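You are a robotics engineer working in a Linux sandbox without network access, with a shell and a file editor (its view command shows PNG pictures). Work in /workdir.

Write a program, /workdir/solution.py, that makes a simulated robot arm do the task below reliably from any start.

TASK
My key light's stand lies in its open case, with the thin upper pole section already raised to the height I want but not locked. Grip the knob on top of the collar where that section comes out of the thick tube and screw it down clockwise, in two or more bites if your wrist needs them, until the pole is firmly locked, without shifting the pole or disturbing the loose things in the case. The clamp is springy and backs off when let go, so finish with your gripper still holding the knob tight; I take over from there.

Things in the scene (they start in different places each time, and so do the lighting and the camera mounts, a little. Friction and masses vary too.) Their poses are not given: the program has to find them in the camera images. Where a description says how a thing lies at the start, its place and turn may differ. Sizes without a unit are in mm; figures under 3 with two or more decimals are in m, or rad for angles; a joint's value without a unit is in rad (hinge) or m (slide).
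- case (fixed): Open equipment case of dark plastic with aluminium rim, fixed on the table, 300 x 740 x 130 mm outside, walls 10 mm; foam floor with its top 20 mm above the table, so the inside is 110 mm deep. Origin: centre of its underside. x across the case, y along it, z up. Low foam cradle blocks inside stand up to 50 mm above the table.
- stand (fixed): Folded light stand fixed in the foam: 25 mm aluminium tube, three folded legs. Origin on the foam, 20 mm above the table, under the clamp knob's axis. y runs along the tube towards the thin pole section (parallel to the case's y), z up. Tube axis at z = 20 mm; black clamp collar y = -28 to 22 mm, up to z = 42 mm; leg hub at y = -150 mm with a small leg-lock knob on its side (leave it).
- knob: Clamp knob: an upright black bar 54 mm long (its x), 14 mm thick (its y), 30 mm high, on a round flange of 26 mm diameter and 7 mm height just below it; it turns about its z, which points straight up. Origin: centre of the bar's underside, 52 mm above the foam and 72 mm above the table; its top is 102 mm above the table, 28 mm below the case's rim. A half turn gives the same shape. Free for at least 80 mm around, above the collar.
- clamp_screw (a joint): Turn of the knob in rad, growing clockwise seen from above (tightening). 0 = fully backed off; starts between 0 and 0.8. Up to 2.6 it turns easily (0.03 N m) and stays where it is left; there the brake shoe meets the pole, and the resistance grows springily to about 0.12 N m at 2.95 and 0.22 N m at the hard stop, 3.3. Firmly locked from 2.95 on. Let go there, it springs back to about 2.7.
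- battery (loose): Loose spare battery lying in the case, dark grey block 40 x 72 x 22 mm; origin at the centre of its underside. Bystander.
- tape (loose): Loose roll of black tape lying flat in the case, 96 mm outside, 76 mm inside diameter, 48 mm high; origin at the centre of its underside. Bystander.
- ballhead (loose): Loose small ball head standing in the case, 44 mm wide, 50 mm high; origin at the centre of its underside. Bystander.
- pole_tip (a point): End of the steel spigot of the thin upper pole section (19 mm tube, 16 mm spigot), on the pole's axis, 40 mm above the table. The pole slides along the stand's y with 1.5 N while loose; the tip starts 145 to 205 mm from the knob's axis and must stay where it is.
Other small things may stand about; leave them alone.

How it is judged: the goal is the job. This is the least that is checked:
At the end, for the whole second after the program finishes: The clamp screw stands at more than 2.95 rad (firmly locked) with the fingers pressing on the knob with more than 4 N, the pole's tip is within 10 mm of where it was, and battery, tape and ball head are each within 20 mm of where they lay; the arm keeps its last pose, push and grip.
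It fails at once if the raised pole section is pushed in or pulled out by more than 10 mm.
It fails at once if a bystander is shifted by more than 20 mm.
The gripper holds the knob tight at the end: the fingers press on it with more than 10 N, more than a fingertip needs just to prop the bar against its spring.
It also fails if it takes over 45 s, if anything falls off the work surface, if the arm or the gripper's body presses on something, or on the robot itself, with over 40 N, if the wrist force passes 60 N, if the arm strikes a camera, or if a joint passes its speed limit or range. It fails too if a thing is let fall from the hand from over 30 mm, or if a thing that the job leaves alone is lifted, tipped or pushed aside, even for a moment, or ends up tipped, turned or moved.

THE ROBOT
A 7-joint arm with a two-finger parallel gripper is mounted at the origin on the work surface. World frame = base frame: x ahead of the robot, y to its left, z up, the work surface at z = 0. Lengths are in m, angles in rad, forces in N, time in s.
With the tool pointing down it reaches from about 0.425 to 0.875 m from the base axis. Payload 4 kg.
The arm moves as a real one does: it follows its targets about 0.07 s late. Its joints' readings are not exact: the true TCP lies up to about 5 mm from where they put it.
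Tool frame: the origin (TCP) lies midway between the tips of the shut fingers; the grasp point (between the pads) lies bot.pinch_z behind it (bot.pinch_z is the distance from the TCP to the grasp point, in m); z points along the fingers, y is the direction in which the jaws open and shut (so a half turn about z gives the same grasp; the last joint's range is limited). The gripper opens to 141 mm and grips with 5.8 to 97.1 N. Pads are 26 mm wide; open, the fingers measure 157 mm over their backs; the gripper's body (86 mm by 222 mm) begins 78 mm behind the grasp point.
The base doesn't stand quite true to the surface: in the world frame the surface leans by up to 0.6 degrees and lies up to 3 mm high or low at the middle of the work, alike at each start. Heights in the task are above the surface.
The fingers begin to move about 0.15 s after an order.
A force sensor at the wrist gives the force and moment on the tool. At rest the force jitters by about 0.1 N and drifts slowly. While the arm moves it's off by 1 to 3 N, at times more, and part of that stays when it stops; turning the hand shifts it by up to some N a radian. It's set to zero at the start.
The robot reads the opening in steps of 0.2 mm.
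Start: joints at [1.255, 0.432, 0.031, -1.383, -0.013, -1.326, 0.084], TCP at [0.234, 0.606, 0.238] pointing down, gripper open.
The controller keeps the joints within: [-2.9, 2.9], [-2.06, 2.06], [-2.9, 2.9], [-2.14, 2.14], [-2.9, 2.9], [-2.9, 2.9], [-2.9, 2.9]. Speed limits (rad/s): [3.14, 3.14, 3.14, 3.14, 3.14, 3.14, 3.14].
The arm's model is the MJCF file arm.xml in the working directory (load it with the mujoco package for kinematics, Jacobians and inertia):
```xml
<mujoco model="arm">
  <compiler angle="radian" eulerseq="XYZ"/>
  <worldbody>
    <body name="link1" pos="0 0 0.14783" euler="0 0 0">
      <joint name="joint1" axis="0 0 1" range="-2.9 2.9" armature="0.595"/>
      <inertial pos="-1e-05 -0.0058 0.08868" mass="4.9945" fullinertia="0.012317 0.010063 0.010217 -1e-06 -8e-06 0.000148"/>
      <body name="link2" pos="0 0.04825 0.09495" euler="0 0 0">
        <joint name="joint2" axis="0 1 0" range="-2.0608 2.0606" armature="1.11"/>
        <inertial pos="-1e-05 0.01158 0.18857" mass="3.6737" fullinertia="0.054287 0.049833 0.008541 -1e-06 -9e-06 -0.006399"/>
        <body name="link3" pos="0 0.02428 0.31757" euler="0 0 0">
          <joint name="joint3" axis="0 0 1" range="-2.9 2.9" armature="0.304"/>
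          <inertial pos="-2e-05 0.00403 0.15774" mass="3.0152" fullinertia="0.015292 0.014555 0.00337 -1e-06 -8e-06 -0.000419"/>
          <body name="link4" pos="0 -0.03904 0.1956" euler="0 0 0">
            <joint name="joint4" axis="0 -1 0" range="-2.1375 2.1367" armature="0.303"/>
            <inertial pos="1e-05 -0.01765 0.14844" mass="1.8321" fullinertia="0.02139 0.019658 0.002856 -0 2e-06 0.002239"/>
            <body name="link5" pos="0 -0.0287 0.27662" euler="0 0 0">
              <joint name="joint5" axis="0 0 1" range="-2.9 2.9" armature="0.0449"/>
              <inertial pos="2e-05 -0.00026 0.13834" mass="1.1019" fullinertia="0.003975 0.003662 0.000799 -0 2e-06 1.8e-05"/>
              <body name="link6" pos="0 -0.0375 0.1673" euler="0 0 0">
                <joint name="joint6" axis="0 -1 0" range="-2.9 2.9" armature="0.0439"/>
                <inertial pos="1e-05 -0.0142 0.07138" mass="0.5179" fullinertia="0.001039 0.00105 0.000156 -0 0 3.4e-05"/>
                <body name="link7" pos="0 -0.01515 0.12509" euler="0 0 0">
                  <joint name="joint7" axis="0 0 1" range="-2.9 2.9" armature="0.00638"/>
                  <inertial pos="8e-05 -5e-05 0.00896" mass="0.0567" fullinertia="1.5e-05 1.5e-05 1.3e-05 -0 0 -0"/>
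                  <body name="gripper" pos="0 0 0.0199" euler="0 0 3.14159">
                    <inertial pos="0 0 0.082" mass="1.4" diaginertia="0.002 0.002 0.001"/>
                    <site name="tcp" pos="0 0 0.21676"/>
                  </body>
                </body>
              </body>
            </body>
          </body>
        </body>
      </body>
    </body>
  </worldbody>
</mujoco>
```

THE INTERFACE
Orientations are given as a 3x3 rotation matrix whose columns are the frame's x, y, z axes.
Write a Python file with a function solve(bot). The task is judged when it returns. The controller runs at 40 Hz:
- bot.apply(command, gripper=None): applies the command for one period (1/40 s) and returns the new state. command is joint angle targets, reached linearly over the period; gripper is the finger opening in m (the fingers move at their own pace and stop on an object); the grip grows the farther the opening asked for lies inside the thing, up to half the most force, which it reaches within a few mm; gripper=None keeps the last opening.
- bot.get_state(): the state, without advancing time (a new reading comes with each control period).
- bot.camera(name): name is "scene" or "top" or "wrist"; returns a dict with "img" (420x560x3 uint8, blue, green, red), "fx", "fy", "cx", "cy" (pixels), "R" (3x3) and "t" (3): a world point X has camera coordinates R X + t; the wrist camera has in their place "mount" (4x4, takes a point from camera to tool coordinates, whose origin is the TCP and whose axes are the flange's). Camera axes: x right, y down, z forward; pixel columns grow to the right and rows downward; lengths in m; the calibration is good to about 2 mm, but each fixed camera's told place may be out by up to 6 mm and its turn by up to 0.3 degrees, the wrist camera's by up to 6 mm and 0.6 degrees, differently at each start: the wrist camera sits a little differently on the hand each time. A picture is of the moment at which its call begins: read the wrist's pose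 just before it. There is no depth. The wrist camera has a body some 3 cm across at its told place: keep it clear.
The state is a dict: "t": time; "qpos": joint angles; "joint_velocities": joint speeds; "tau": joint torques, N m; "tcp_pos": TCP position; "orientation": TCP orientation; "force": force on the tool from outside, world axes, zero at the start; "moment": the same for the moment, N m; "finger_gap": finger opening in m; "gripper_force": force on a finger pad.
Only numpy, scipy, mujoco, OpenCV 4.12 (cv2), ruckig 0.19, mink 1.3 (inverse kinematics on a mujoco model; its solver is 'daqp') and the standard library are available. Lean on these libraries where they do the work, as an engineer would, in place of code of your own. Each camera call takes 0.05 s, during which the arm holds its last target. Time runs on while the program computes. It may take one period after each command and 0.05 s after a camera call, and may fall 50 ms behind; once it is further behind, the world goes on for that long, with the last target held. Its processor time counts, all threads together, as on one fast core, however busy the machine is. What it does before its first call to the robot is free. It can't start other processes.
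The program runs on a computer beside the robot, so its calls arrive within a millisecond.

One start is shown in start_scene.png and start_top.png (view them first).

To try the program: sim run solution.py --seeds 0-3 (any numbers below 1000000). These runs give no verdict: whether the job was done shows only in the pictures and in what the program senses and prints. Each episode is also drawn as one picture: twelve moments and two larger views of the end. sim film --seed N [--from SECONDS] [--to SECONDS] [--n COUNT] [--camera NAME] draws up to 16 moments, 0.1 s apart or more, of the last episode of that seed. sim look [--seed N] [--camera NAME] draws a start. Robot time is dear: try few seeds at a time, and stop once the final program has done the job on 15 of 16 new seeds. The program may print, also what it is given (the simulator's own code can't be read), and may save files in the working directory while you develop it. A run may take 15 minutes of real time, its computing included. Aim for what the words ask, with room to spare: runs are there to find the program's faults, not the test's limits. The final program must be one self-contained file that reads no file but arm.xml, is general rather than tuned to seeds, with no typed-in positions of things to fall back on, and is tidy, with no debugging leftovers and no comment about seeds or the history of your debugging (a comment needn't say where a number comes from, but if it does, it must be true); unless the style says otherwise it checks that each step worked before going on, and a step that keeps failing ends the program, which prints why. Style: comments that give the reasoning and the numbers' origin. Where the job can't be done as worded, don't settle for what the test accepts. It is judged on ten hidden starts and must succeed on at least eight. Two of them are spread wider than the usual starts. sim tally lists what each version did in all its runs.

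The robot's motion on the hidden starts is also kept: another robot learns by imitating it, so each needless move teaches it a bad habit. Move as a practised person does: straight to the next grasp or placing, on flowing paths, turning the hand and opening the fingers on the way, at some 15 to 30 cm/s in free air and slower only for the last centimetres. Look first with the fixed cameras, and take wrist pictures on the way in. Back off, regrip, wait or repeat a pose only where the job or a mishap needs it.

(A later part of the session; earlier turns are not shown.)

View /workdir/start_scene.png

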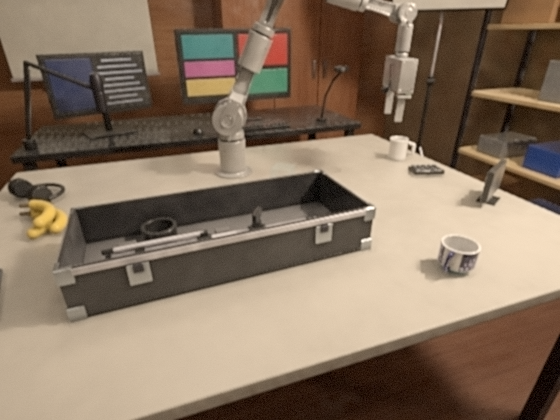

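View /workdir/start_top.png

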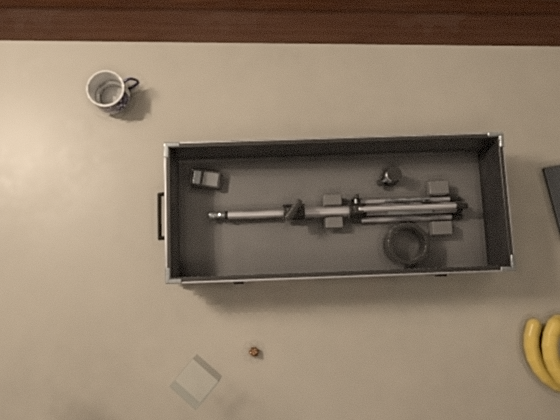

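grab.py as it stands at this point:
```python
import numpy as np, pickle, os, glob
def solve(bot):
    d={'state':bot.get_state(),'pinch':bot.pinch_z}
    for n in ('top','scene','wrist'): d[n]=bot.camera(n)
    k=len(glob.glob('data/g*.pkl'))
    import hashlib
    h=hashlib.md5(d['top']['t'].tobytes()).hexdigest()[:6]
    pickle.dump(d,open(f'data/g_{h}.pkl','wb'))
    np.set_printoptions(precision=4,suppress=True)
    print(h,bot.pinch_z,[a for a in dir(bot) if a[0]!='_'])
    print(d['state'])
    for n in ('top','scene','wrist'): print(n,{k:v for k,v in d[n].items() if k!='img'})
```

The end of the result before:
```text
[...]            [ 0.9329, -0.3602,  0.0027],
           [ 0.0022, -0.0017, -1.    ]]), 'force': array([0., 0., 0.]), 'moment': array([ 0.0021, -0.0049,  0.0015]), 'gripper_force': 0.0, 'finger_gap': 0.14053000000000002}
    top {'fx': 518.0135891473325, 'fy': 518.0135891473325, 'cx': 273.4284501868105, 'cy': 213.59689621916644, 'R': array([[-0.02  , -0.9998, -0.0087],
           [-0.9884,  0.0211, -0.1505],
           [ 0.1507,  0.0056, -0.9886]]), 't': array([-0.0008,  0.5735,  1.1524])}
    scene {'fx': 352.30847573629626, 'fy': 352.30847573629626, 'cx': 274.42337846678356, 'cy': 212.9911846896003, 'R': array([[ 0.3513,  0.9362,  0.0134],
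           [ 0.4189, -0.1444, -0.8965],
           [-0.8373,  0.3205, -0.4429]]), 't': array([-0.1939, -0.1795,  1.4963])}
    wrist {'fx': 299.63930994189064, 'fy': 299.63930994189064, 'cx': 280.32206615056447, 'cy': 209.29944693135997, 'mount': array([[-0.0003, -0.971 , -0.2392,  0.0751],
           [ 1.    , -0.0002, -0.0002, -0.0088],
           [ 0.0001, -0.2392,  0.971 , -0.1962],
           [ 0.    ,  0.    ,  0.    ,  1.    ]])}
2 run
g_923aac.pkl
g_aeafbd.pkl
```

```bash
cd /workdir; sed -i '/print(d\[/d;/for n in.*print/d' grab.py; sim run grab.py --seeds 2-13 | grep -A0 -E "^seed|0.0115" | paste - - | cut -c1-50; cat > mont.py <<'E'
import pickle,glob,cv2,numpy as np,os
fs=sorted(glob.glob('data/g_*.pkl'),key=os.path.getmtime)
ims=[pickle.load(open(f,'rb'))['top']['img'] for f in fs][2:14]
cv2.imwrite('m.png',np.vstack([np.hstack(ims[i:i+3]) for i in range(0,12,3)]))
E
python mont.py
```

View /workdir/m.png

```text
seed 2: ran (1.45 s)	--
    f1b25b 0.0115 ['PlanningError', 'apply', 'came
--	    dc236f 0.0115 ['PlanningError', 'apply', 'c
seed 4: ran (1.45 s)	--
    414685 0.0115 ['PlanningError', 'apply', 'came
--	    c47699 0.0115 ['PlanningError', 'apply', 'c
seed 6: ran (1.45 s)	--
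    93bff3 0.0115 ['PlanningError', 'apply', 'came
--	    00793b 0.0115 ['PlanningError', 'apply', 'c
seed 8: ran (1.45 s)	--
    1286ab 0.0115 ['PlanningError', 'apply', 'came
--	    4c649e 0.0115 ['PlanningError', 'apply', 'c
seed 10: ran (1.45 s)	--
    82f367 0.0115 ['PlanningError', 'apply', 'came
--	    f4387c 0.0115 ['PlanningError', 'apply', 'c
seed 12: ran (1.45 s)	--
    1099bf 0.0115 ['PlanningError', 'apply', 'came
--	    9874b9 0.0115 ['PlanningError', 'apply', 'c
```

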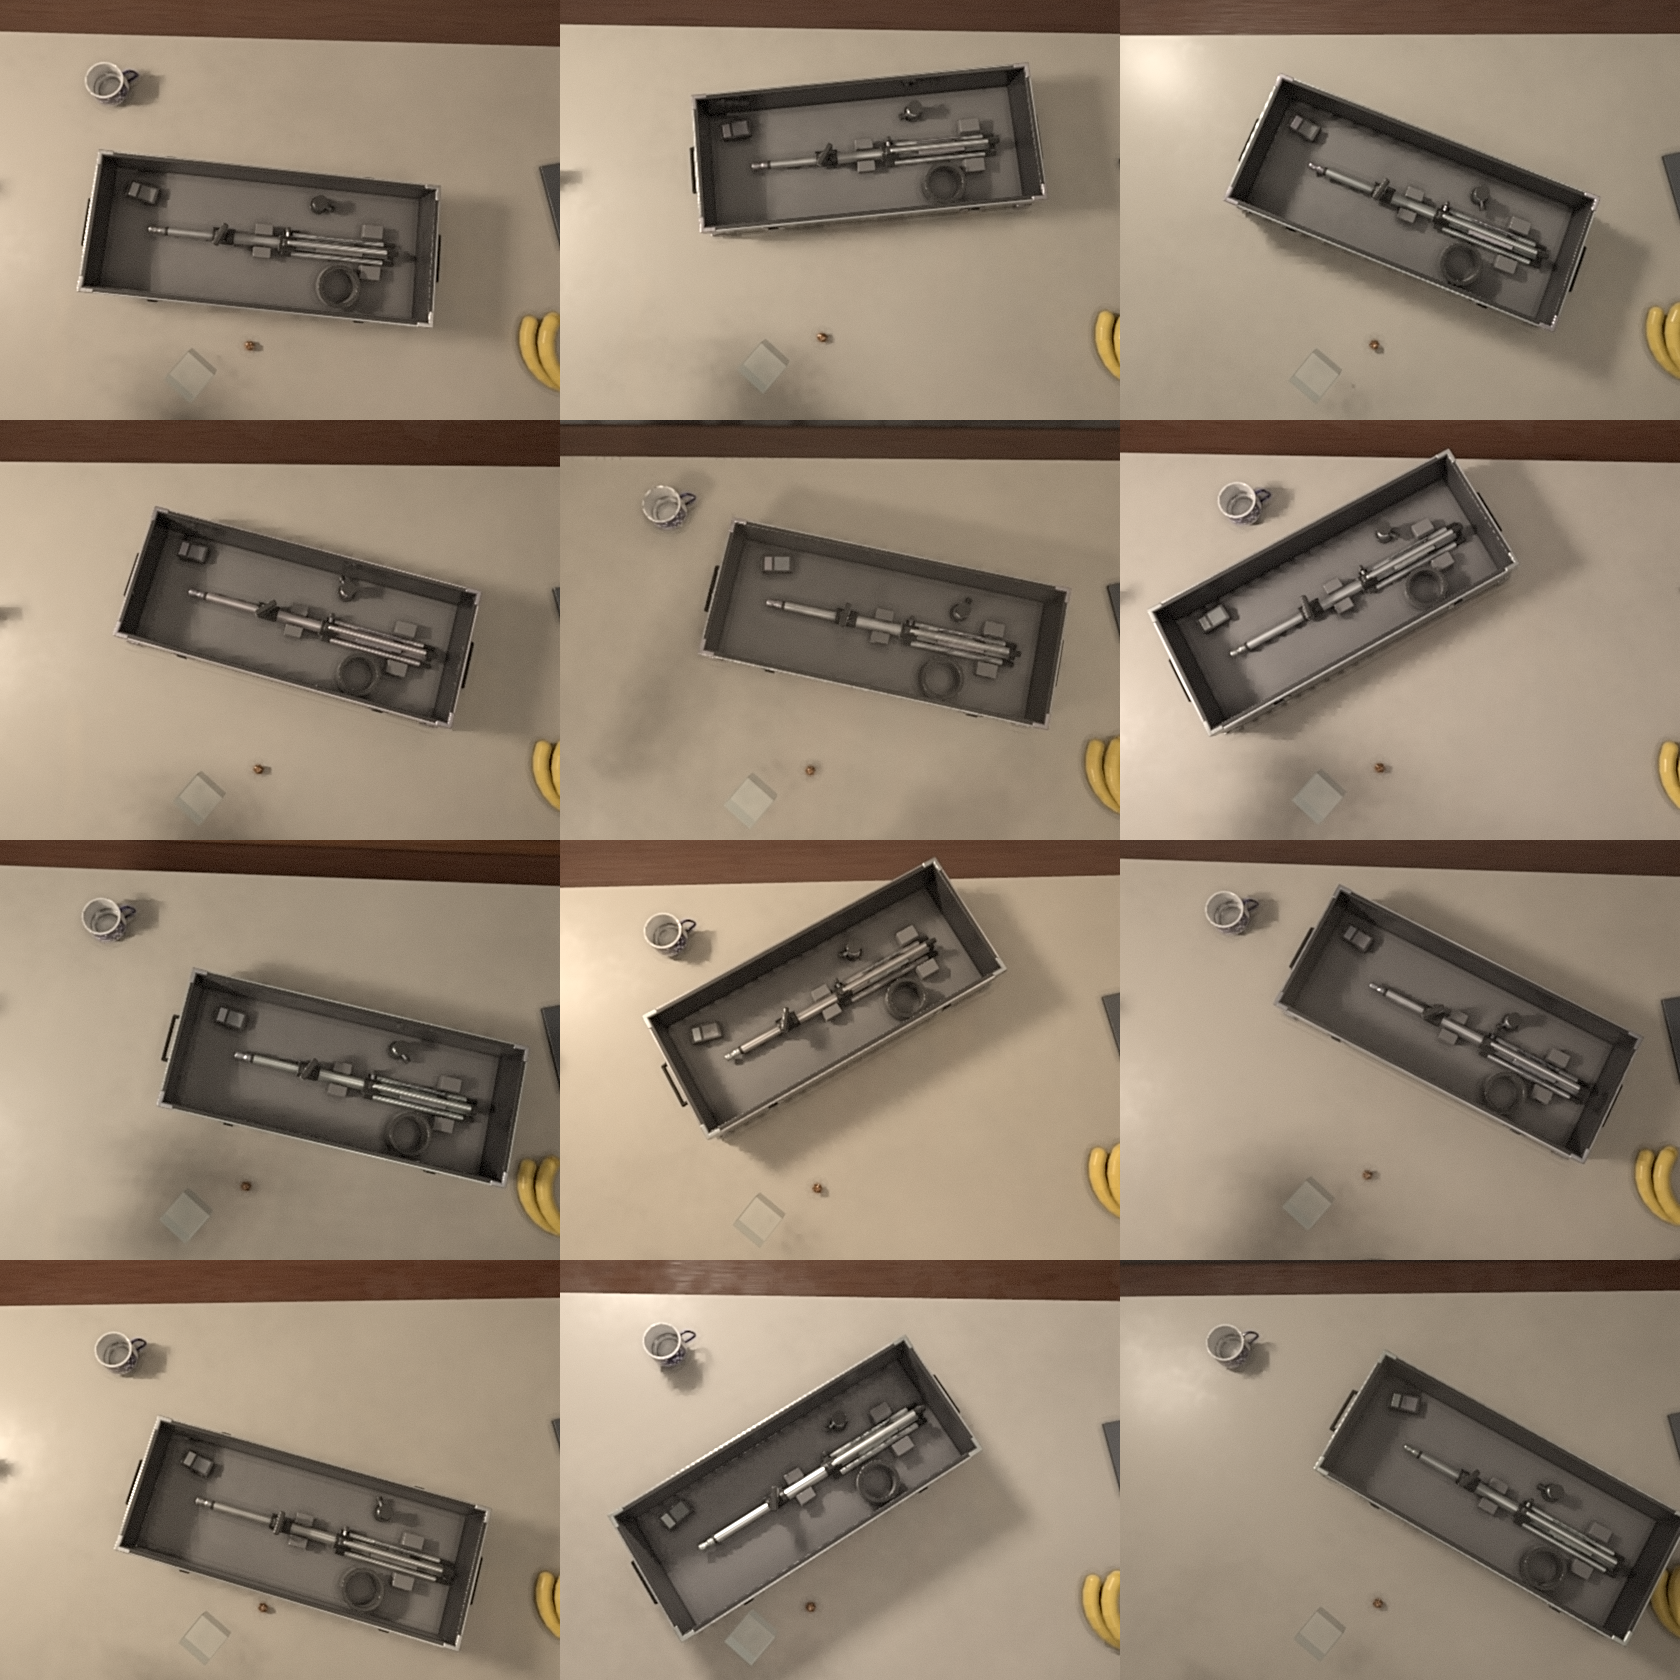

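```bash
cd /workdir; cat > topdev.py <<'E'
import pickle,glob,cv2,numpy as np,os,time
def project(cam,P):
    c=P@cam['R'].T+cam['t']
    return np.stack([cam['fx']*c[...,0]/c[...,2]+cam['cx'],cam['fy']*c[...,1]/c[...,2]+cam['cy']],-1)
def plan_view(cam,img,centre,yaw,z,size,step):
    K=np.array([[cam['fx'],0,cam['cx']],[0,cam['fy'],cam['cy']],[0,0,1]])
    ex=np.array([np.cos(yaw),np.sin(yaw),0]);ey=np.array([-np.sin(yaw),np.cos(yaw),0])
    nx,ny=[2*int(round(s/step/2))+1 for s in size]
    o=np.array([*centre,z])-step*(ex*(nx//2)+ey*(ny//2))
    H=K@np.column_stack([cam['R']@ey*step,cam['R']@ex*step,cam['R']@o+cam['t']])
    return cv2.warpPerspective(img,H,(ny,nx),flags=cv2.INTER_LINEAR|cv2.WARP_INVERSE_MAP,borderMode=cv2.BORDER_REPLICATE)
def rot(a): return np.array([[np.cos(a),-np.sin(a)],[np.sin(a),np.cos(a)]])
def case_at(cam,g,c,yaw,size,step):
    v=plan_view(cam,g,c,yaw,.13,size,step)
    k=int(round(.012/step)); hx=int(round(.145/step)); hy=int(round(.365/step))
    dx=np.zeros_like(v);dy=np.zeros_like(v)
    dx[k:]=v[k:]-v[:-k]; dy[:,k:]=v[:,k:]-v[:,:-k]
    ex=cv2.blur(np.clip(dx,-.5,.5),(2*hy+1,1)); ey=cv2.blur(np.clip(dy,-.5,.5),(1,2*hx+1))
    n,m=v.shape
    s=ex[2*hx:,hy:m-hy]-ex[k:n-2*hx+k,hy:m-hy]+ey[hx:n-hx,2*hy:]-ey[hx:n-hx,k:m-2*hy+k]
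    i,j=np.unravel_index(s.argmax(),s.shape)
    return s[i,j]/4,c+rot(yaw)@(np.array([i+hx-n//2,j+hy-m//2])*step),yaw
def find_case(cam):
    g=np.log(cv2.cvtColor(cam['img'],cv2.COLOR_BGR2GRAY).astype(np.float32)+8)
    gb=cv2.GaussianBlur(g,(0,0),1.5)
    o=-cam['R'].T@cam['t'];d=cam['R'][2];c=(o+d*(.13-o[2])/d[2])[:2]
    b=max((case_at(cam,gb,c,a,(1.0,1.3),.008) for a in np.radians(np.arange(-90,90,3))),key=lambda r:r[0])
    return max((case_at(cam,g,b[1],b[2]+a,(.36,.8),.002) for a in np.radians(np.arange(-3,3.1,.5))),key=lambda r:r[0])
if __name__=='__main__':
    cv2.setNumThreads(1)
    fs=sorted(glob.glob('data/g_*.pkl'),key=os.path.getmtime)
    out=[];z=[]
    for f in fs:
        cam=pickle.load(open(f,'rb'))['top'];t=time.time()
        s,c,a=find_case(cam);print(round(s,3),c.round(3),round(np.degrees(a),1),round(time.time()-t,3))
        out.append(plan_view(cam,cam['img'],c,a,.045,(.32,.76),.001))
        z.append(plan_view(cam,cam['img'],c+rot(a)@[0,.09],a,.102,(.13,.13),.0004))
    cv2.imwrite('m.png',np.vstack([np.hstack(out[i:i+2]) for i in range(0,12,2)]))
    z+=[z[0]*0]
    cv2.imwrite('m2.png',cv2.convertScaleAbs(np.vstack([np.hstack(z[i:i+5]) for i in range(0,15,5)]),alpha=1.7))
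E
python topdev.py
```

View /workdir/m.png

View /workdir/m2.png

```text
0.34 [0.517 0.008] 5.0 0.086
0.282 [0.687 0.104] 21.0 0.129
0.328 [ 0.505 -0.   ] -5.0 0.1
0.333 [ 0.704 -0.068] 6.5 0.098
0.329 [ 0.595 -0.062] -22.0 0.093
0.329 [ 0.602 -0.061] -15.0 0.098
0.258 [ 0.585 -0.154] -11.5 0.102
0.331 [0.661 0.133] 31.5 0.101
0.302 [ 0.507 -0.182] -12.0 0.102
0.335 [ 0.713 -0.002] 28.5 0.102
0.283 [ 0.613 -0.16 ] -26.0 0.101
0.384 [ 0.434 -0.064] -16.5 0.102
0.271 [0.536 0.039] 32.5 0.102
0.278 [ 0.512 -0.236] -30.5 0.106
```

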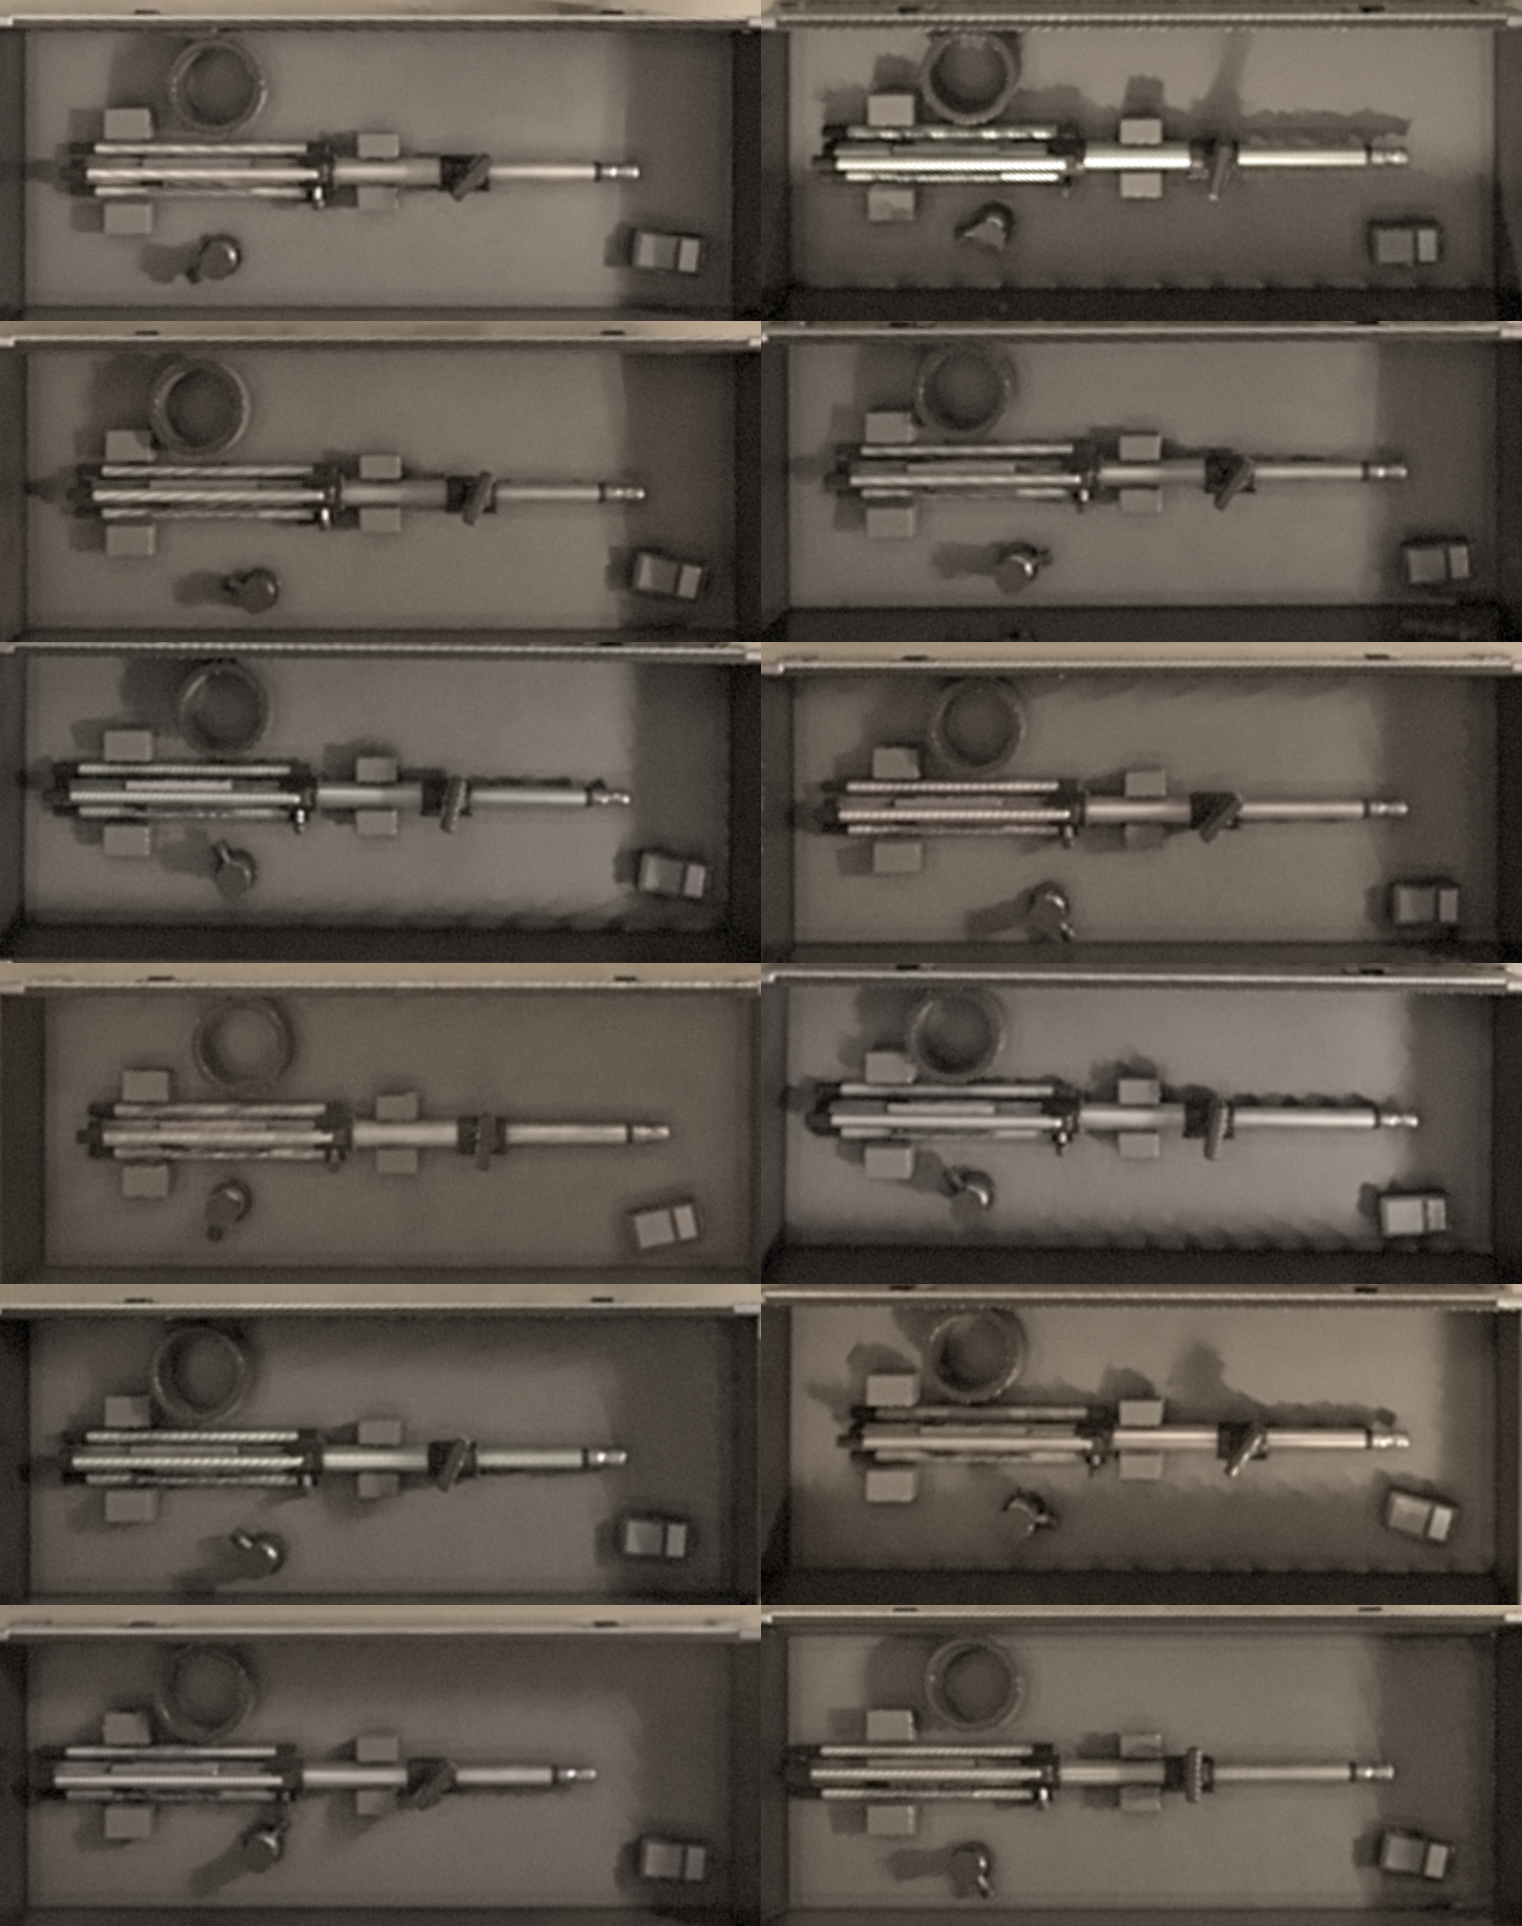

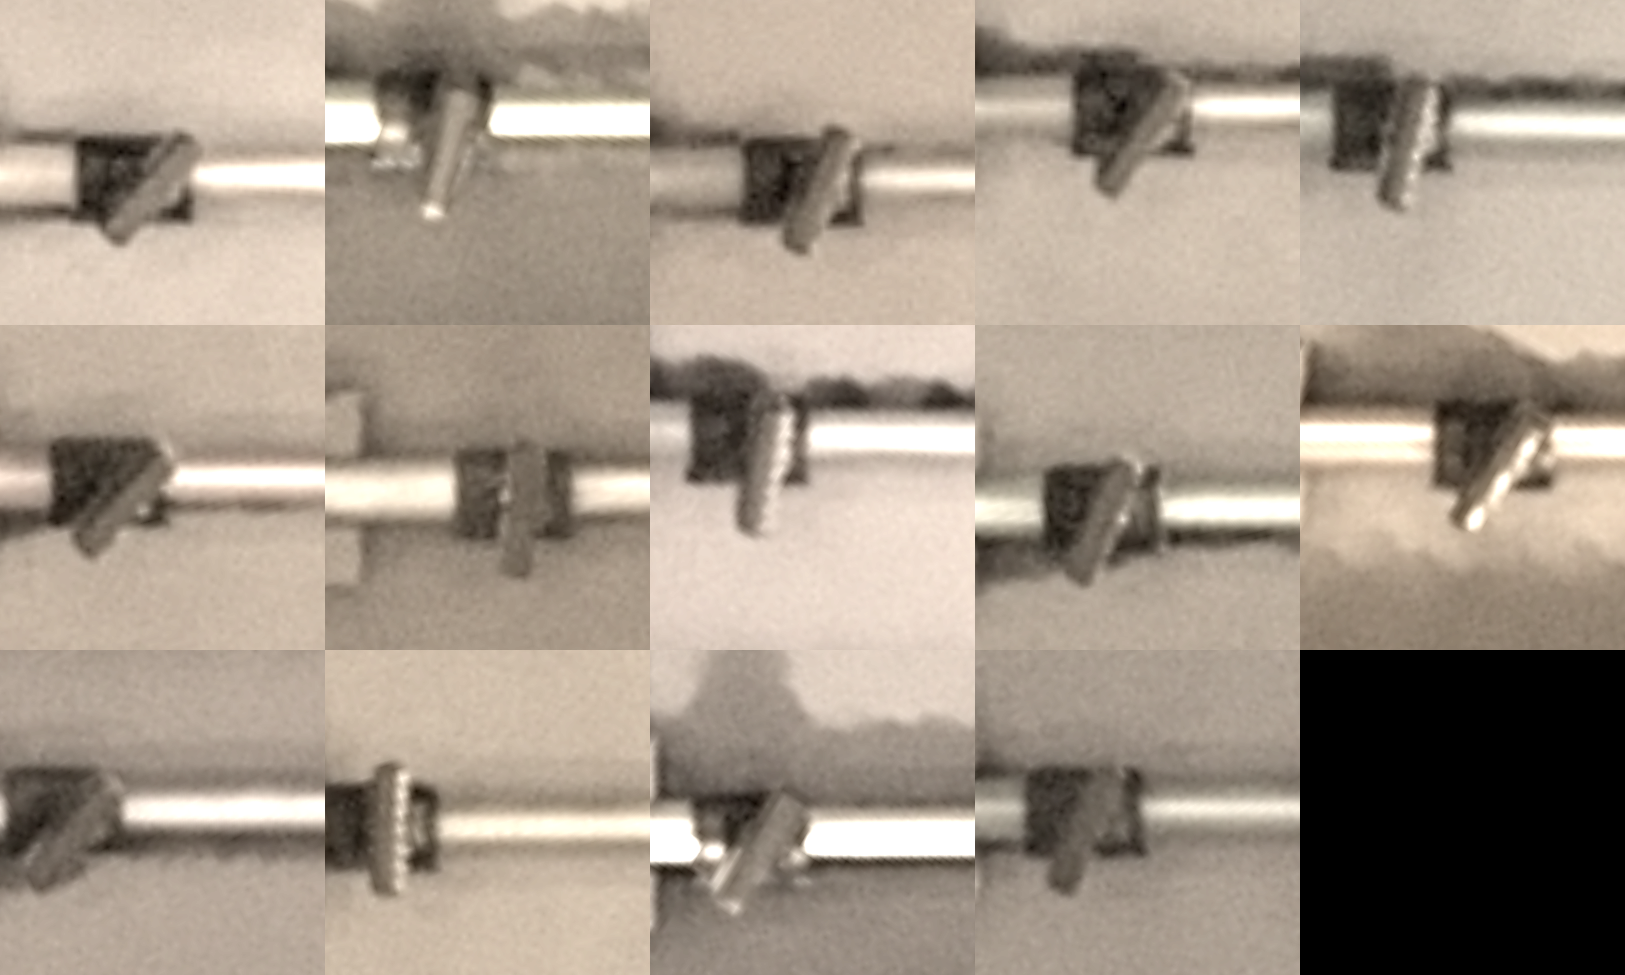

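```bash
cd /workdir; cat > top2.py <<'E'
from topdev import *
def stand_template(step):
    x,y=np.meshgrid(np.arange(-16,17)*step,np.arange(-85,86)*step,indexing='ij')
    t=np.zeros(x.shape,np.float32)
    t[(abs(x)<.0125)&(y<-.028)]=.6
    t[(abs(x)<.0095)&(y>.022)&(y<.115)]=1
    t[(abs(x)<.018)&(y>-.028)&(y<.022)]=-1
    t[(abs(x)<.02)&(abs(y+.15)<.012)]=-1
    return cv2.GaussianBlur(t,(0,0),1)
def find_stand(cam,g,c,yaw):
    step=.002;t=stand_template(step);best=[]
    for a in (yaw,yaw+np.pi):
        v=plan_view(cam,g,c,a,.048,(.24,.70),step)
        s=cv2.matchTemplate(v,t,cv2.TM_CCOEFF_NORMED)
        i,j=np.unravel_index(s.argmax(),s.shape)
        best.append((s[i,j],c+rot(a)@((np.array([i,j])-np.array(s.shape)//2)*step),a))
    print('   ',[round(float(b[0]),2) for b in best],end='')
    return max(best,key=lambda r:r[0])
def find_bar(cam,g,c):
    best=[];step=.001
    for a in np.radians(np.arange(0,180,3)):
        v=plan_view(cam,g,c,a,.101,(.07,.034),step)
        d=cv2.Sobel(v,cv2.CV_32F,0,1,scale=1/8);e=cv2.Sobel(v,cv2.CV_32F,1,0,scale=1/8)
        w=np.sqrt(d*d+e*e+.02**2)
        q=cv2.blur((d*d-e*e)/w**2,(1,49))
        s=(q[:,:-12]+q[:,12:])[35-4:35+5,11-6:11+7]
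        best.append((s.max(),a))
    best=np.array(best);k=best[:,0].argmax()
    far=np.abs((best[:,1]-best[k,1]+np.pi/2)%np.pi-np.pi/2)>.3
    return best[k,0],best[k,1],best[far,0].max()
if __name__=='__main__':
    cv2.setNumThreads(1)
    fs=sorted(glob.glob('data/g_*.pkl'),key=os.path.getmtime)
    z=[]
    for f in fs:
        cam=pickle.load(open(f,'rb'))['top'];t=time.time()
        s,c,a=find_case(cam)
        g=np.log(cv2.cvtColor(cam['img'],cv2.COLOR_BGR2GRAY).astype(np.float32)+8)
        s,k,a=find_stand(cam,g,c,a)
        sb,b,s2=find_bar(cam,g,k)
        print(k.round(3),(rot(-a)@(k-c)).round(3),round(sb,2),round(s2,2),round((a-b+np.pi/2)%np.pi-np.pi/2,2),round(time.time()-t,3))
        v=cv2.convertScaleAbs(plan_view(cam,cam['img'],k,a,.102,(.13,.13),.0004),alpha=1.7)
        P=(np.array([[1,1],[1,-1],[-1,-1],[-1,1]])*[.027,.007])@rot(b-a).T/.0004+162
        cv2.polylines(v,[P[:,::-1].round().astype(np.int32)],True,(0,255,0));z.append(v)
    z+=[z[0]*0]
    cv2.imwrite('m2.png',np.vstack([np.hstack(z[i:i+5]) for i in range(0,15,5)]))
E
python top2.py
```

View /workdir/m2.png

```text
    [0.58, 0.5][0.519 0.096] [0.01  0.088] 0.84 0.64 -0.33 0.154
    [0.56, 0.48][0.654 0.177] [-0.004  0.08 ] 0.81 0.62 -1.26 0.126
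    [0.49, 0.44][0.526 0.092] [0.012 0.094] 0.89 0.74 -1.45 0.115
    [0.52, 0.47][0.686 0.022] [-0.008  0.092] 0.72 0.7 -1.25 0.126
    [0.48, 0.46][0.615 0.005] [-0.006  0.07 ] 0.87 0.79 -1.48 0.111
    [0.59, 0.5][0.628 0.011] [0.006 0.076] 0.84 0.71 -1.1 0.104
    [0.7, 0.6][ 0.616 -0.052] [0.01  0.106] 0.86 0.59 -1.46 0.117
    [0.5, 0.48][0.62  0.189] [-0.006  0.07 ] 0.89 0.7 1.54 0.093
    [0.58, 0.5][ 0.536 -0.111] [0.014 0.076] 0.92 0.82 -1.31 0.088
    [0.56, 0.49][0.658 0.086] [-0.006  0.104] 0.96 0.76 -0.86 0.079
    [0.59, 0.47][ 0.644 -0.113] [0.008 0.056] 0.78 0.68 -0.35 0.084
    [0.49, 0.45][ 0.457 -0.017] [0.008 0.052] 1.07 0.93 -1.28 0.081
    [0.58, 0.45][0.51 0.11] [0.016 0.074] 0.65 0.6 -1.21 0.084
    [0.58, 0.47][ 0.555 -0.18 ] [0.008 0.07 ] 0.71 0.64 1.35 0.088
```

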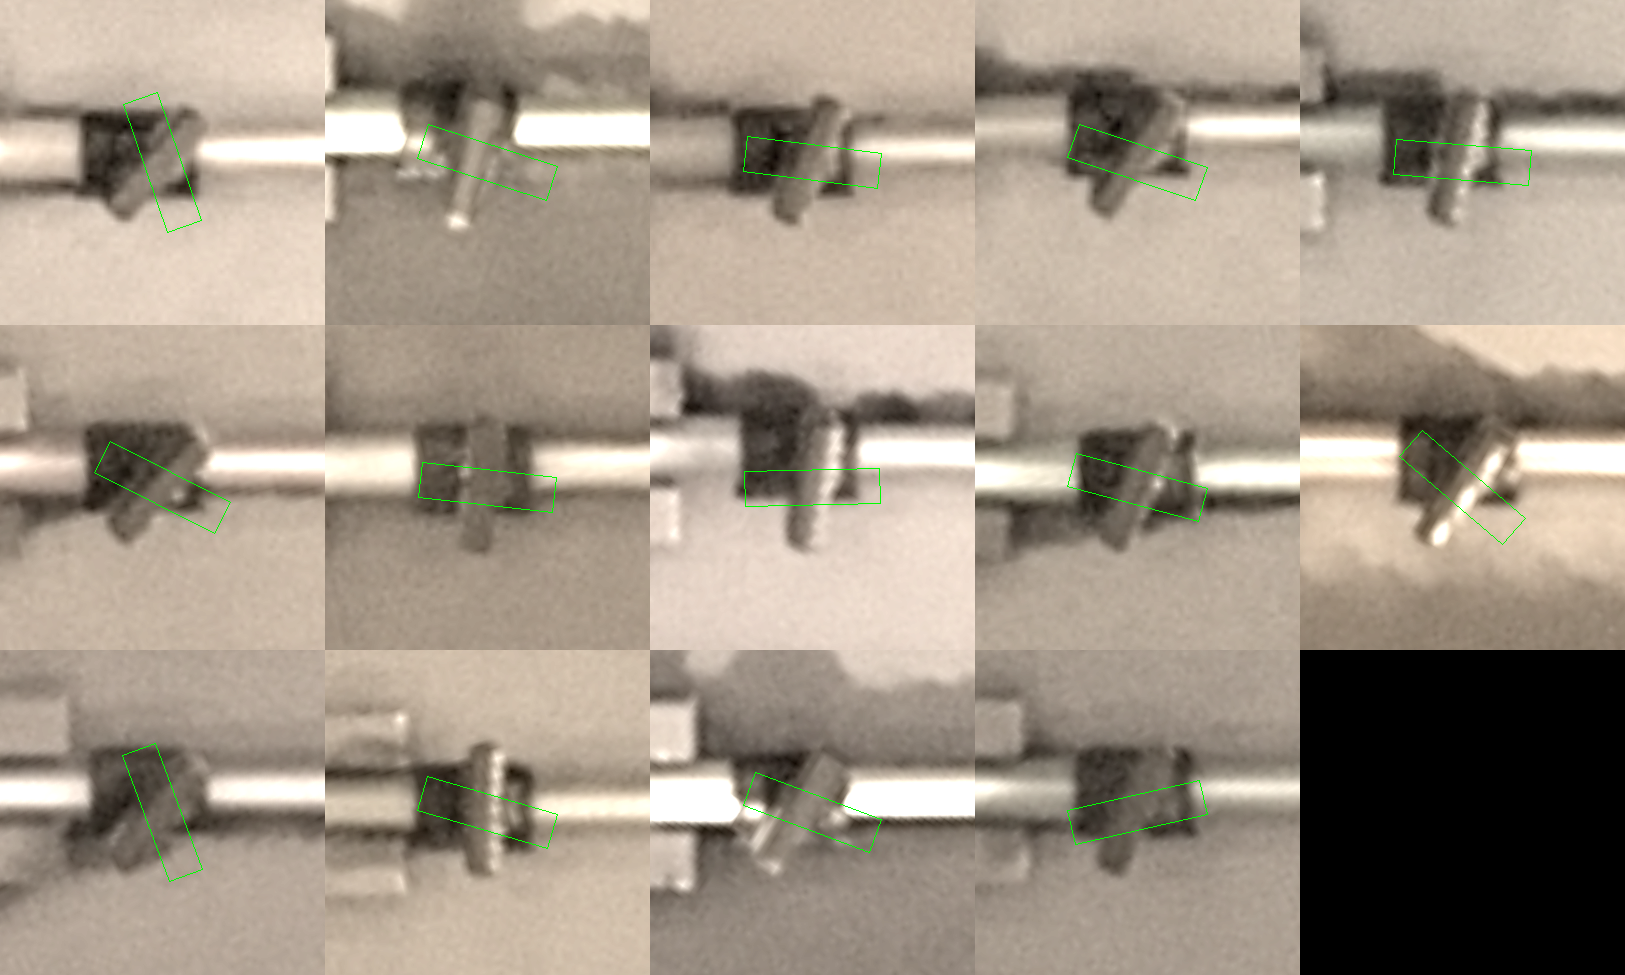

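```bash
cd /workdir; python - <<'E'
s=open('top2.py').read()
s=s.replace("d=cv2.Sobel(v,cv2.CV_32F,0,1,scale=1/8);e=cv2.Sobel(v,cv2.CV_32F,1,0,scale=1/8)","d=cv2.Sobel(v,cv2.CV_32F,1,0,scale=1/8);e=cv2.Sobel(v,cv2.CV_32F,0,1,scale=1/8)")
s=s.replace("np.arange(-85,86)*step","np.arange(-175,61)*step")
s=s.replace("t[(abs(x)<.0125)&(y<-.028)]=.6","t[(abs(x)<.0125)&(y<-.028)&(y>-.15)]=.6\n    t[(abs(x)<.006)&(y<-.15)]=1")
s=s.replace("(.24,.70)","(.24,.72)")
s=s.replace("c+rot(a)@((np.array([i,j])-np.array(s.shape)//2)*step)","c+rot(a)@((np.array([i+16,j+175])-np.array(v.shape)//2)*step)")
s=s.replace("[35-4:35+5,11-6:11+7]","[35-2:35+3,11-4:11+5]")
open('top2.py','w').write(s)
E
python top2.py
```

View /workdir/m2.png

```text
    [0.61, 0.51][0.521 0.097] [0.012 0.088] 1.33 0.79 0.66 0.17
    [0.52, 0.49][0.661 0.177] [0.002 0.078] 1.15 0.86 0.31 0.16
    [0.53, 0.46][0.528 0.092] [0.014 0.094] 1.26 0.97 0.44 0.149
    [0.5, 0.45][0.69  0.023] [-0.004  0.092] 1.2 0.72 0.64 0.157
    [0.51, 0.46][0.615 0.005] [-0.006  0.07 ] 1.19 1.11 0.24 0.145
    [0.57, 0.53][0.631 0.01 ] [0.01  0.076] 0.95 0.84 0.73 0.15
    [0.69, 0.58][ 0.618 -0.052] [0.012 0.106] 0.84 0.63 0.17 0.156
    [0.53, 0.49][0.621 0.19 ] [-0.004  0.07 ] 1.31 1.28 0.45 0.153
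    [0.58, 0.52][ 0.538 -0.111] [0.016 0.076] 1.18 0.84 0.42 0.147
    [0.6, 0.52][0.659 0.087] [-0.004  0.104] 1.48 1.06 0.65 0.155
    [0.59, 0.52][ 0.648 -0.115] [0.012 0.056] 0.87 0.68 0.75 0.152
    [0.54, 0.5][ 0.457 -0.017] [0.008 0.052] 1.4 0.82 0.08 0.145
    [0.59, 0.56][0.513 0.109] [0.018 0.072] 1.12 0.72 0.46 0.176
    [0.56, 0.49][ 0.556 -0.181] [0.01 0.07] 0.97 0.48 0.46 0.156
```

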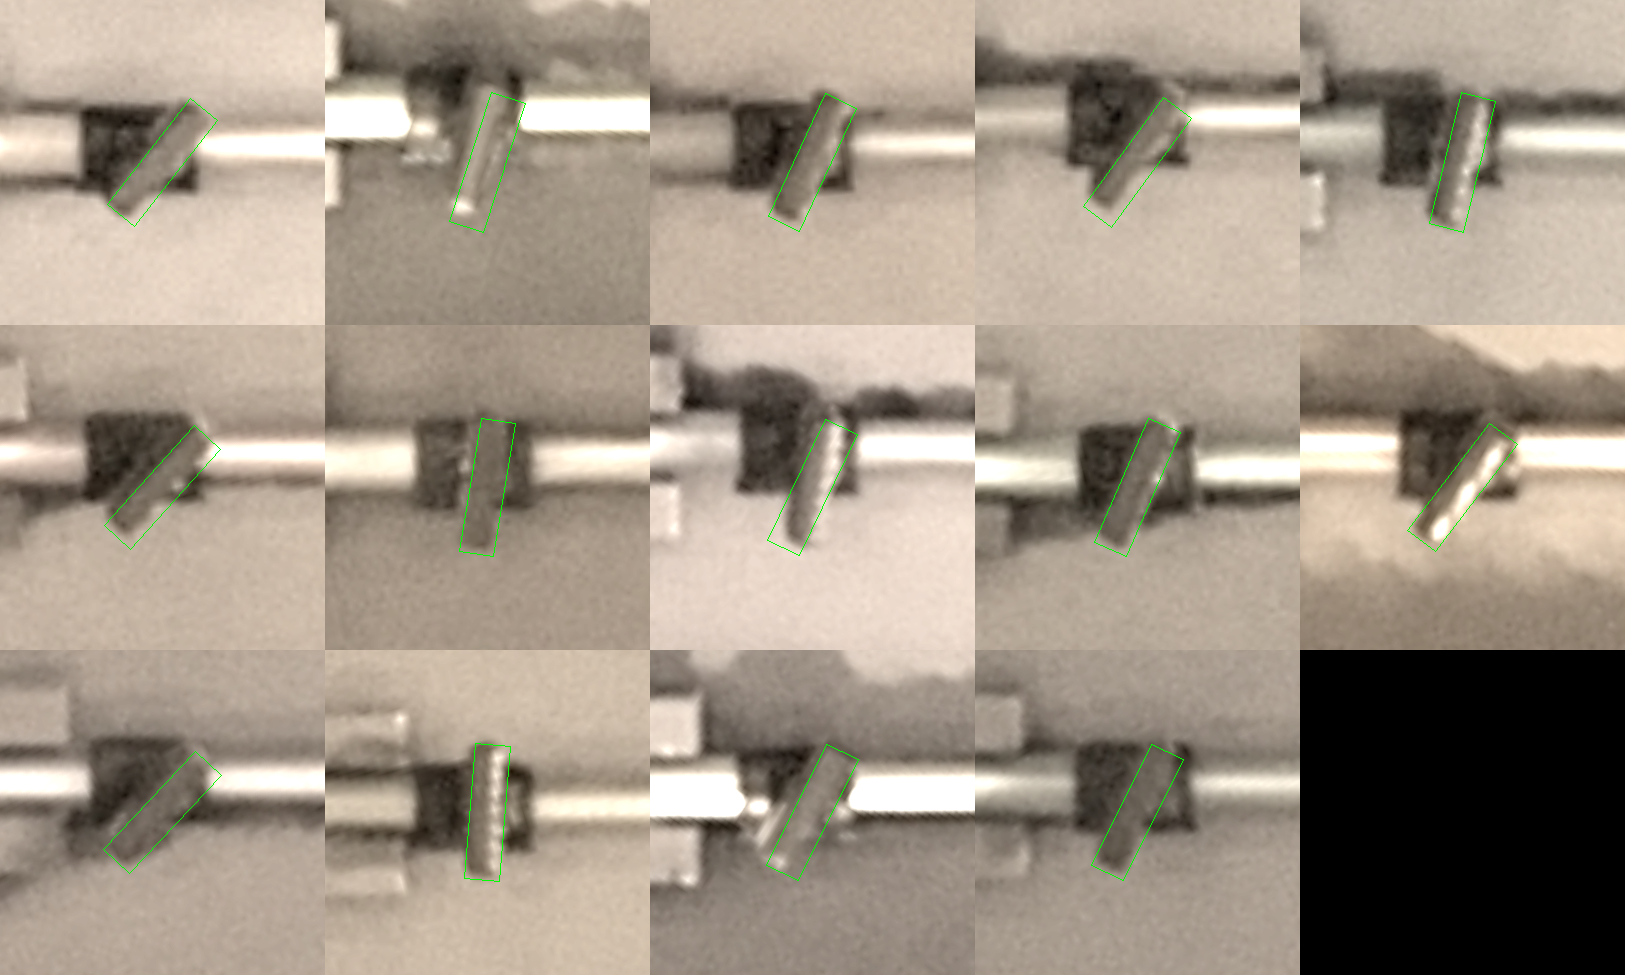

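```bash
cd /workdir; cat > mean.py <<'E'
from top2 import *
fs=sorted(glob.glob('data/g_*.pkl'),key=os.path.getmtime);z=[]
for f in fs:
    cam=pickle.load(open(f,'rb'))['top']
    s,c,a=find_case(cam)
    g=np.log(cv2.cvtColor(cam['img'],cv2.COLOR_BGR2GRAY).astype(np.float32)+8)
    s,k,a=find_stand(cam,g,c,a)
    v=plan_view(cam,g,k,a,.048,(.1,.84),.001);z.append(v-v.mean())
m=np.mean(z,0);np.set_printoptions(precision=2,suppress=True,linewidth=200)
print();print('x',np.arange(-36,37,3))
for lo,hi in((-350,-180),(-165,-140),(-130,-110),(-70,-35),(-25,20),(30,110)): print(lo,hi,m[14:87:3,420+lo:420+hi].mean(1))
print(m[44:57,220:580:6].mean(0))
E
python mean.py
cat > dev1.py <<'E'
import numpy as np,cv2,mujoco,mink,pickle,hashlib,time,sys
sys.path.insert(0,'/workdir')
from ruckig import Ruckig,InputParameter,Trajectory
from top2 import *
cv2.setNumThreads(1)
DT=.025
def down(yaw):
    c,s=np.cos(yaw),np.sin(yaw);return np.array([[c,s,0],[s,-c,0],[0,0,-1.]])
class Arm:
    def __init__(s):
        s.m=mujoco.MjModel.from_xml_path('arm.xml');s.c=mink.Configuration(s.m)
        s.f=mink.FrameTask('tcp','site',1.,1.);s.p=mink.PostureTask(s.m,[0,0,1,0,0,0,0])
    def ik(s,pose,q,n=2):
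        s.c.update(q);s.f.set_target(mink.SE3.from_rotation_and_translation(mink.SO3.from_matrix(down(pose[3])),pose[:3].copy()))
        s.p.set_target(np.array([0,0,pose[4],0,0,0,0]))
        for _ in range(n): s.c.integrate_inplace(mink.solve_ik(s.c,[s.f,s.p],1.,'daqp',1e-6,limits=[]),1.)
        return s.c.q.copy()
def prof(d,v,a,j):
    i=InputParameter(1);i.target_position=[1.];i.max_velocity=[v/d];i.max_acceleration=[a/d];i.max_jerk=[j/d]
    t=Trajectory(1);Ruckig(1).calculate(i,t);return t
def solve(bot):
    arm=Arm();cam=bot.camera('top');D={'top':cam,'pics':[],'log':[]}
    s,c,a=find_case(cam)
    g=np.log(cv2.cvtColor(cam['img'],cv2.COLOR_BGR2GRAY).astype(np.float32)+8)
    s,k,a=find_stand(cam,g,c,a);_,b,_=find_bar(cam,g,k)
    st=bot.get_state();q=st['qpos'].copy();R=st['orientation']
    p=np.array([*st['tcp_pos'],np.arctan2(R[1,0],R[0,0]),q[2]])
    az=np.arctan2(k[1],k[0]);q7=(az-b+3.1)%np.pi-3.1;yaw=az-q7
    goal=np.array([*k,.125,yaw,0.]);
    if q7<-2.7: goal[3]-=(-2.7-q7)
    if q7>-.4: pass
    D.update(knob=k,bar=b,stand=a)
    print(k,b,a,q7,st['t'])
    dh=(goal-p)*[1,1,0,1,1];L=np.linalg.norm(dh[:2]);h=prof(L,.28,.5,2.5);dz=goal[2]-p[2];v=prof(-dz,.1,.4,2.5)
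    t0=h.duration-.6;T=t0+v.duration+.4
    D['pics'].append((st,bot.camera('wrist')))
    shots=[h.duration-1.,h.duration-.5,h.duration,t0+v.duration-.35,T-.03]
    for t in np.arange(DT,T,DT):
        x=p+dh*h.at_time(min(t,h.duration))[0][0];x[2]+=dz*v.at_time(min(max(t-t0,0),v.duration))[0][0]
        t1=time.process_time();q=arm.ik(x,q);t1=time.process_time()-t1
        st=bot.apply(q,.05);D['log'].append((x,q,st))
        if shots and t>=shots[0]: shots.pop(0);D['pics'].append((st,bot.camera('wrist')))
    print(t1,q,st['tcp_pos']-x[:3],st['force'],st['moment'])
    pickle.dump(D,open('data/w_%s.pkl'%hashlib.md5(cam['t'].tobytes()).hexdigest()[:6],'wb'))
E
sim run dev1.py --seeds 0-2
```

```text
    [0.61, 0.51]    [0.52, 0.49]    [0.53, 0.46]    [0.5, 0.45]    [0.51, 0.46]    [0.57, 0.53]    [0.69, 0.58]    [0.53, 0.49]    [0.58, 0.52]    [0.6, 0.52]    [0.59, 0.52]    [0.54, 0.5]    [0.59, 0.56]    [0.56, 0.49]
x [-36 -33 -30 -27 -24 -21 -18 -15 -12  -9  -6  -3   0   3   6   9  12  15  18  21  24  27  30  33  36]
-350 -180 [-0.3  -0.29  0.    0.29  0.18 -0.22 -0.46 -0.14  0.12  0.07  0.05  0.3   0.62  0.59  0.22 -0.18 -0.22  0.02  0.15 -0.01 -0.23 -0.19 -0.05  0.02  0.04]
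-165 -140 [-0.27 -0.38 -0.44 -0.42 -0.5  -0.64 -0.74 -0.78 -0.76 -0.72 -0.47 -0.05  0.26  0.26 -0.04 -0.5  -0.67 -0.39 -0.32 -0.35 -0.39 -0.36 -0.21 -0.13 -0.06]
-130 -110 [-0.1  -0.18 -0.24 -0.31 -0.38 -0.43 -0.4  -0.19  0.02  0.25  0.53  0.63  0.56  0.43  0.18 -0.13 -0.42 -0.37 -0.26 -0.18 -0.13 -0.08 -0.04  0.01  0.05]
-70 -35 [ 0.07  0.02 -0.04 -0.1  -0.16 -0.21 -0.26 -0.27 -0.08  0.18  0.41  0.48  0.44  0.36  0.13 -0.14 -0.3  -0.16 -0.04 -0.01  0.02  0.06  0.09  0.11  0.09]
-25 20 [ 0.04  0.   -0.05 -0.12 -0.19 -0.34 -0.61 -0.69 -0.63 -0.57 -0.51 -0.49 -0.48 -0.45 -0.44 -0.45 -0.47 -0.44 -0.25 -0.1  -0.04 -0.    0.05  0.09  0.12]
30 110 [ 0.16  0.13  0.09  0.05  0.01 -0.06 -0.17 -0.22 -0.05  0.21  0.48  0.61  0.56  0.37  0.09 -0.11 -0.03  0.06  0.11  0.14  0.16  0.18  0.18  0.18  0.18]
[ 0.4   0.41  0.41  0.41  0.41  0.4   0.32  0.26 -0.02 -0.24 -0.29 -0.07  0.46  0.5   0.51  0.52  0.51  0.51  0.5   0.5   0.49  0.47  0.44  0.41  0.38  0.38  0.36  0.35  0.29 -0.58 -0.63 -0.88 -0.7
 -0.47 -0.21 -0.12 -0.3   0.21  0.4   0.42  0.44  0.45  0.45  0.45  0.46  0.46  0.47  0.47  0.46  0.46  0.46  0.47  0.46  0.37  0.29  0.23  0.34  0.31  0.23  0.3 ]
seed 0: ran (5.82 s)
  peaks (forces smoothed over 0.04 s; joint_speed as a share of its limit): {'wrist_N': 5.77, 'joint_speed': 0.45}
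  printed:
        [0.61, 0.51][0.52098863 0.09658745] 2.5656340004316642 0.08726646259971649 -2.3823226246671414 0.05
    0.0010492530000001388 [ 2.73759322e-01  3.11336988e-01 -6.93873237e-18 -1.84283074e+00
      3.00036860e-11 -9.87424921e-01 -2.29187202e+00] [-3.02432448e-05  5.91640779e-05 -1.08466788e-05] [-1.14119794 -0.14139083 -0.3387687 ] [-0.01597041  0.0489974  -0.01009771]
seed 1: ran (5.9 s)
  peaks (forces smoothed over 0.04 s; joint_speed as a share of its limit): {'wrist_N': 4.62, 'joint_speed': 0.44}
  printed:
        [0.52, 0.49][0.66054881 0.17749519] 0.05235987755982989 0.3665191429188092 -2.93144467428975 0.05
    0.001527840000000058 [ 3.32537842e-01  5.75827989e-01  4.00745296e-24 -1.42841537e+00
      1.84849920e-11 -1.13734929e+00 -2.62996736e+00] [ 2.44308901e-04  2.10542209e-05 -5.50905539e-05] [ 0.08111459  1.38902546 -0.20433475] [-0.00536728  0.01394237 -0.02383913]
seed 2: ran (5.85 s)
  peaks (forces smoothed over 0.04 s; joint_speed as a share of its limit): {'wrist_N': 5.52, 'joint_speed': 0.45}
  printed:
        [0.53, 0.46][0.52763113 0.09223593] 2.6179938779914944 -0.08726646259971649 -2.444931224693838 0.05
    0.0 [ 2.62534302e-01  3.21107213e-01  1.23621434e-22 -1.82885805e+00
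      3.00360096e-11 -9.91627395e-01 -2.35545692e+00] [-1.19919224e-04  3.74273011e-04  2.24516117e-06] [0.28502797 0.60247993 0.56395196] [-0.01381112  0.00960779  0.00260061]
seed 0 drawn, picture: /workdir/pics/film_17_0.png
seed 1 drawn, picture: /workdir/pics/film_17_1.png
seed 2 drawn, picture: /workdir/pics/film_17_2.png
3 run
```

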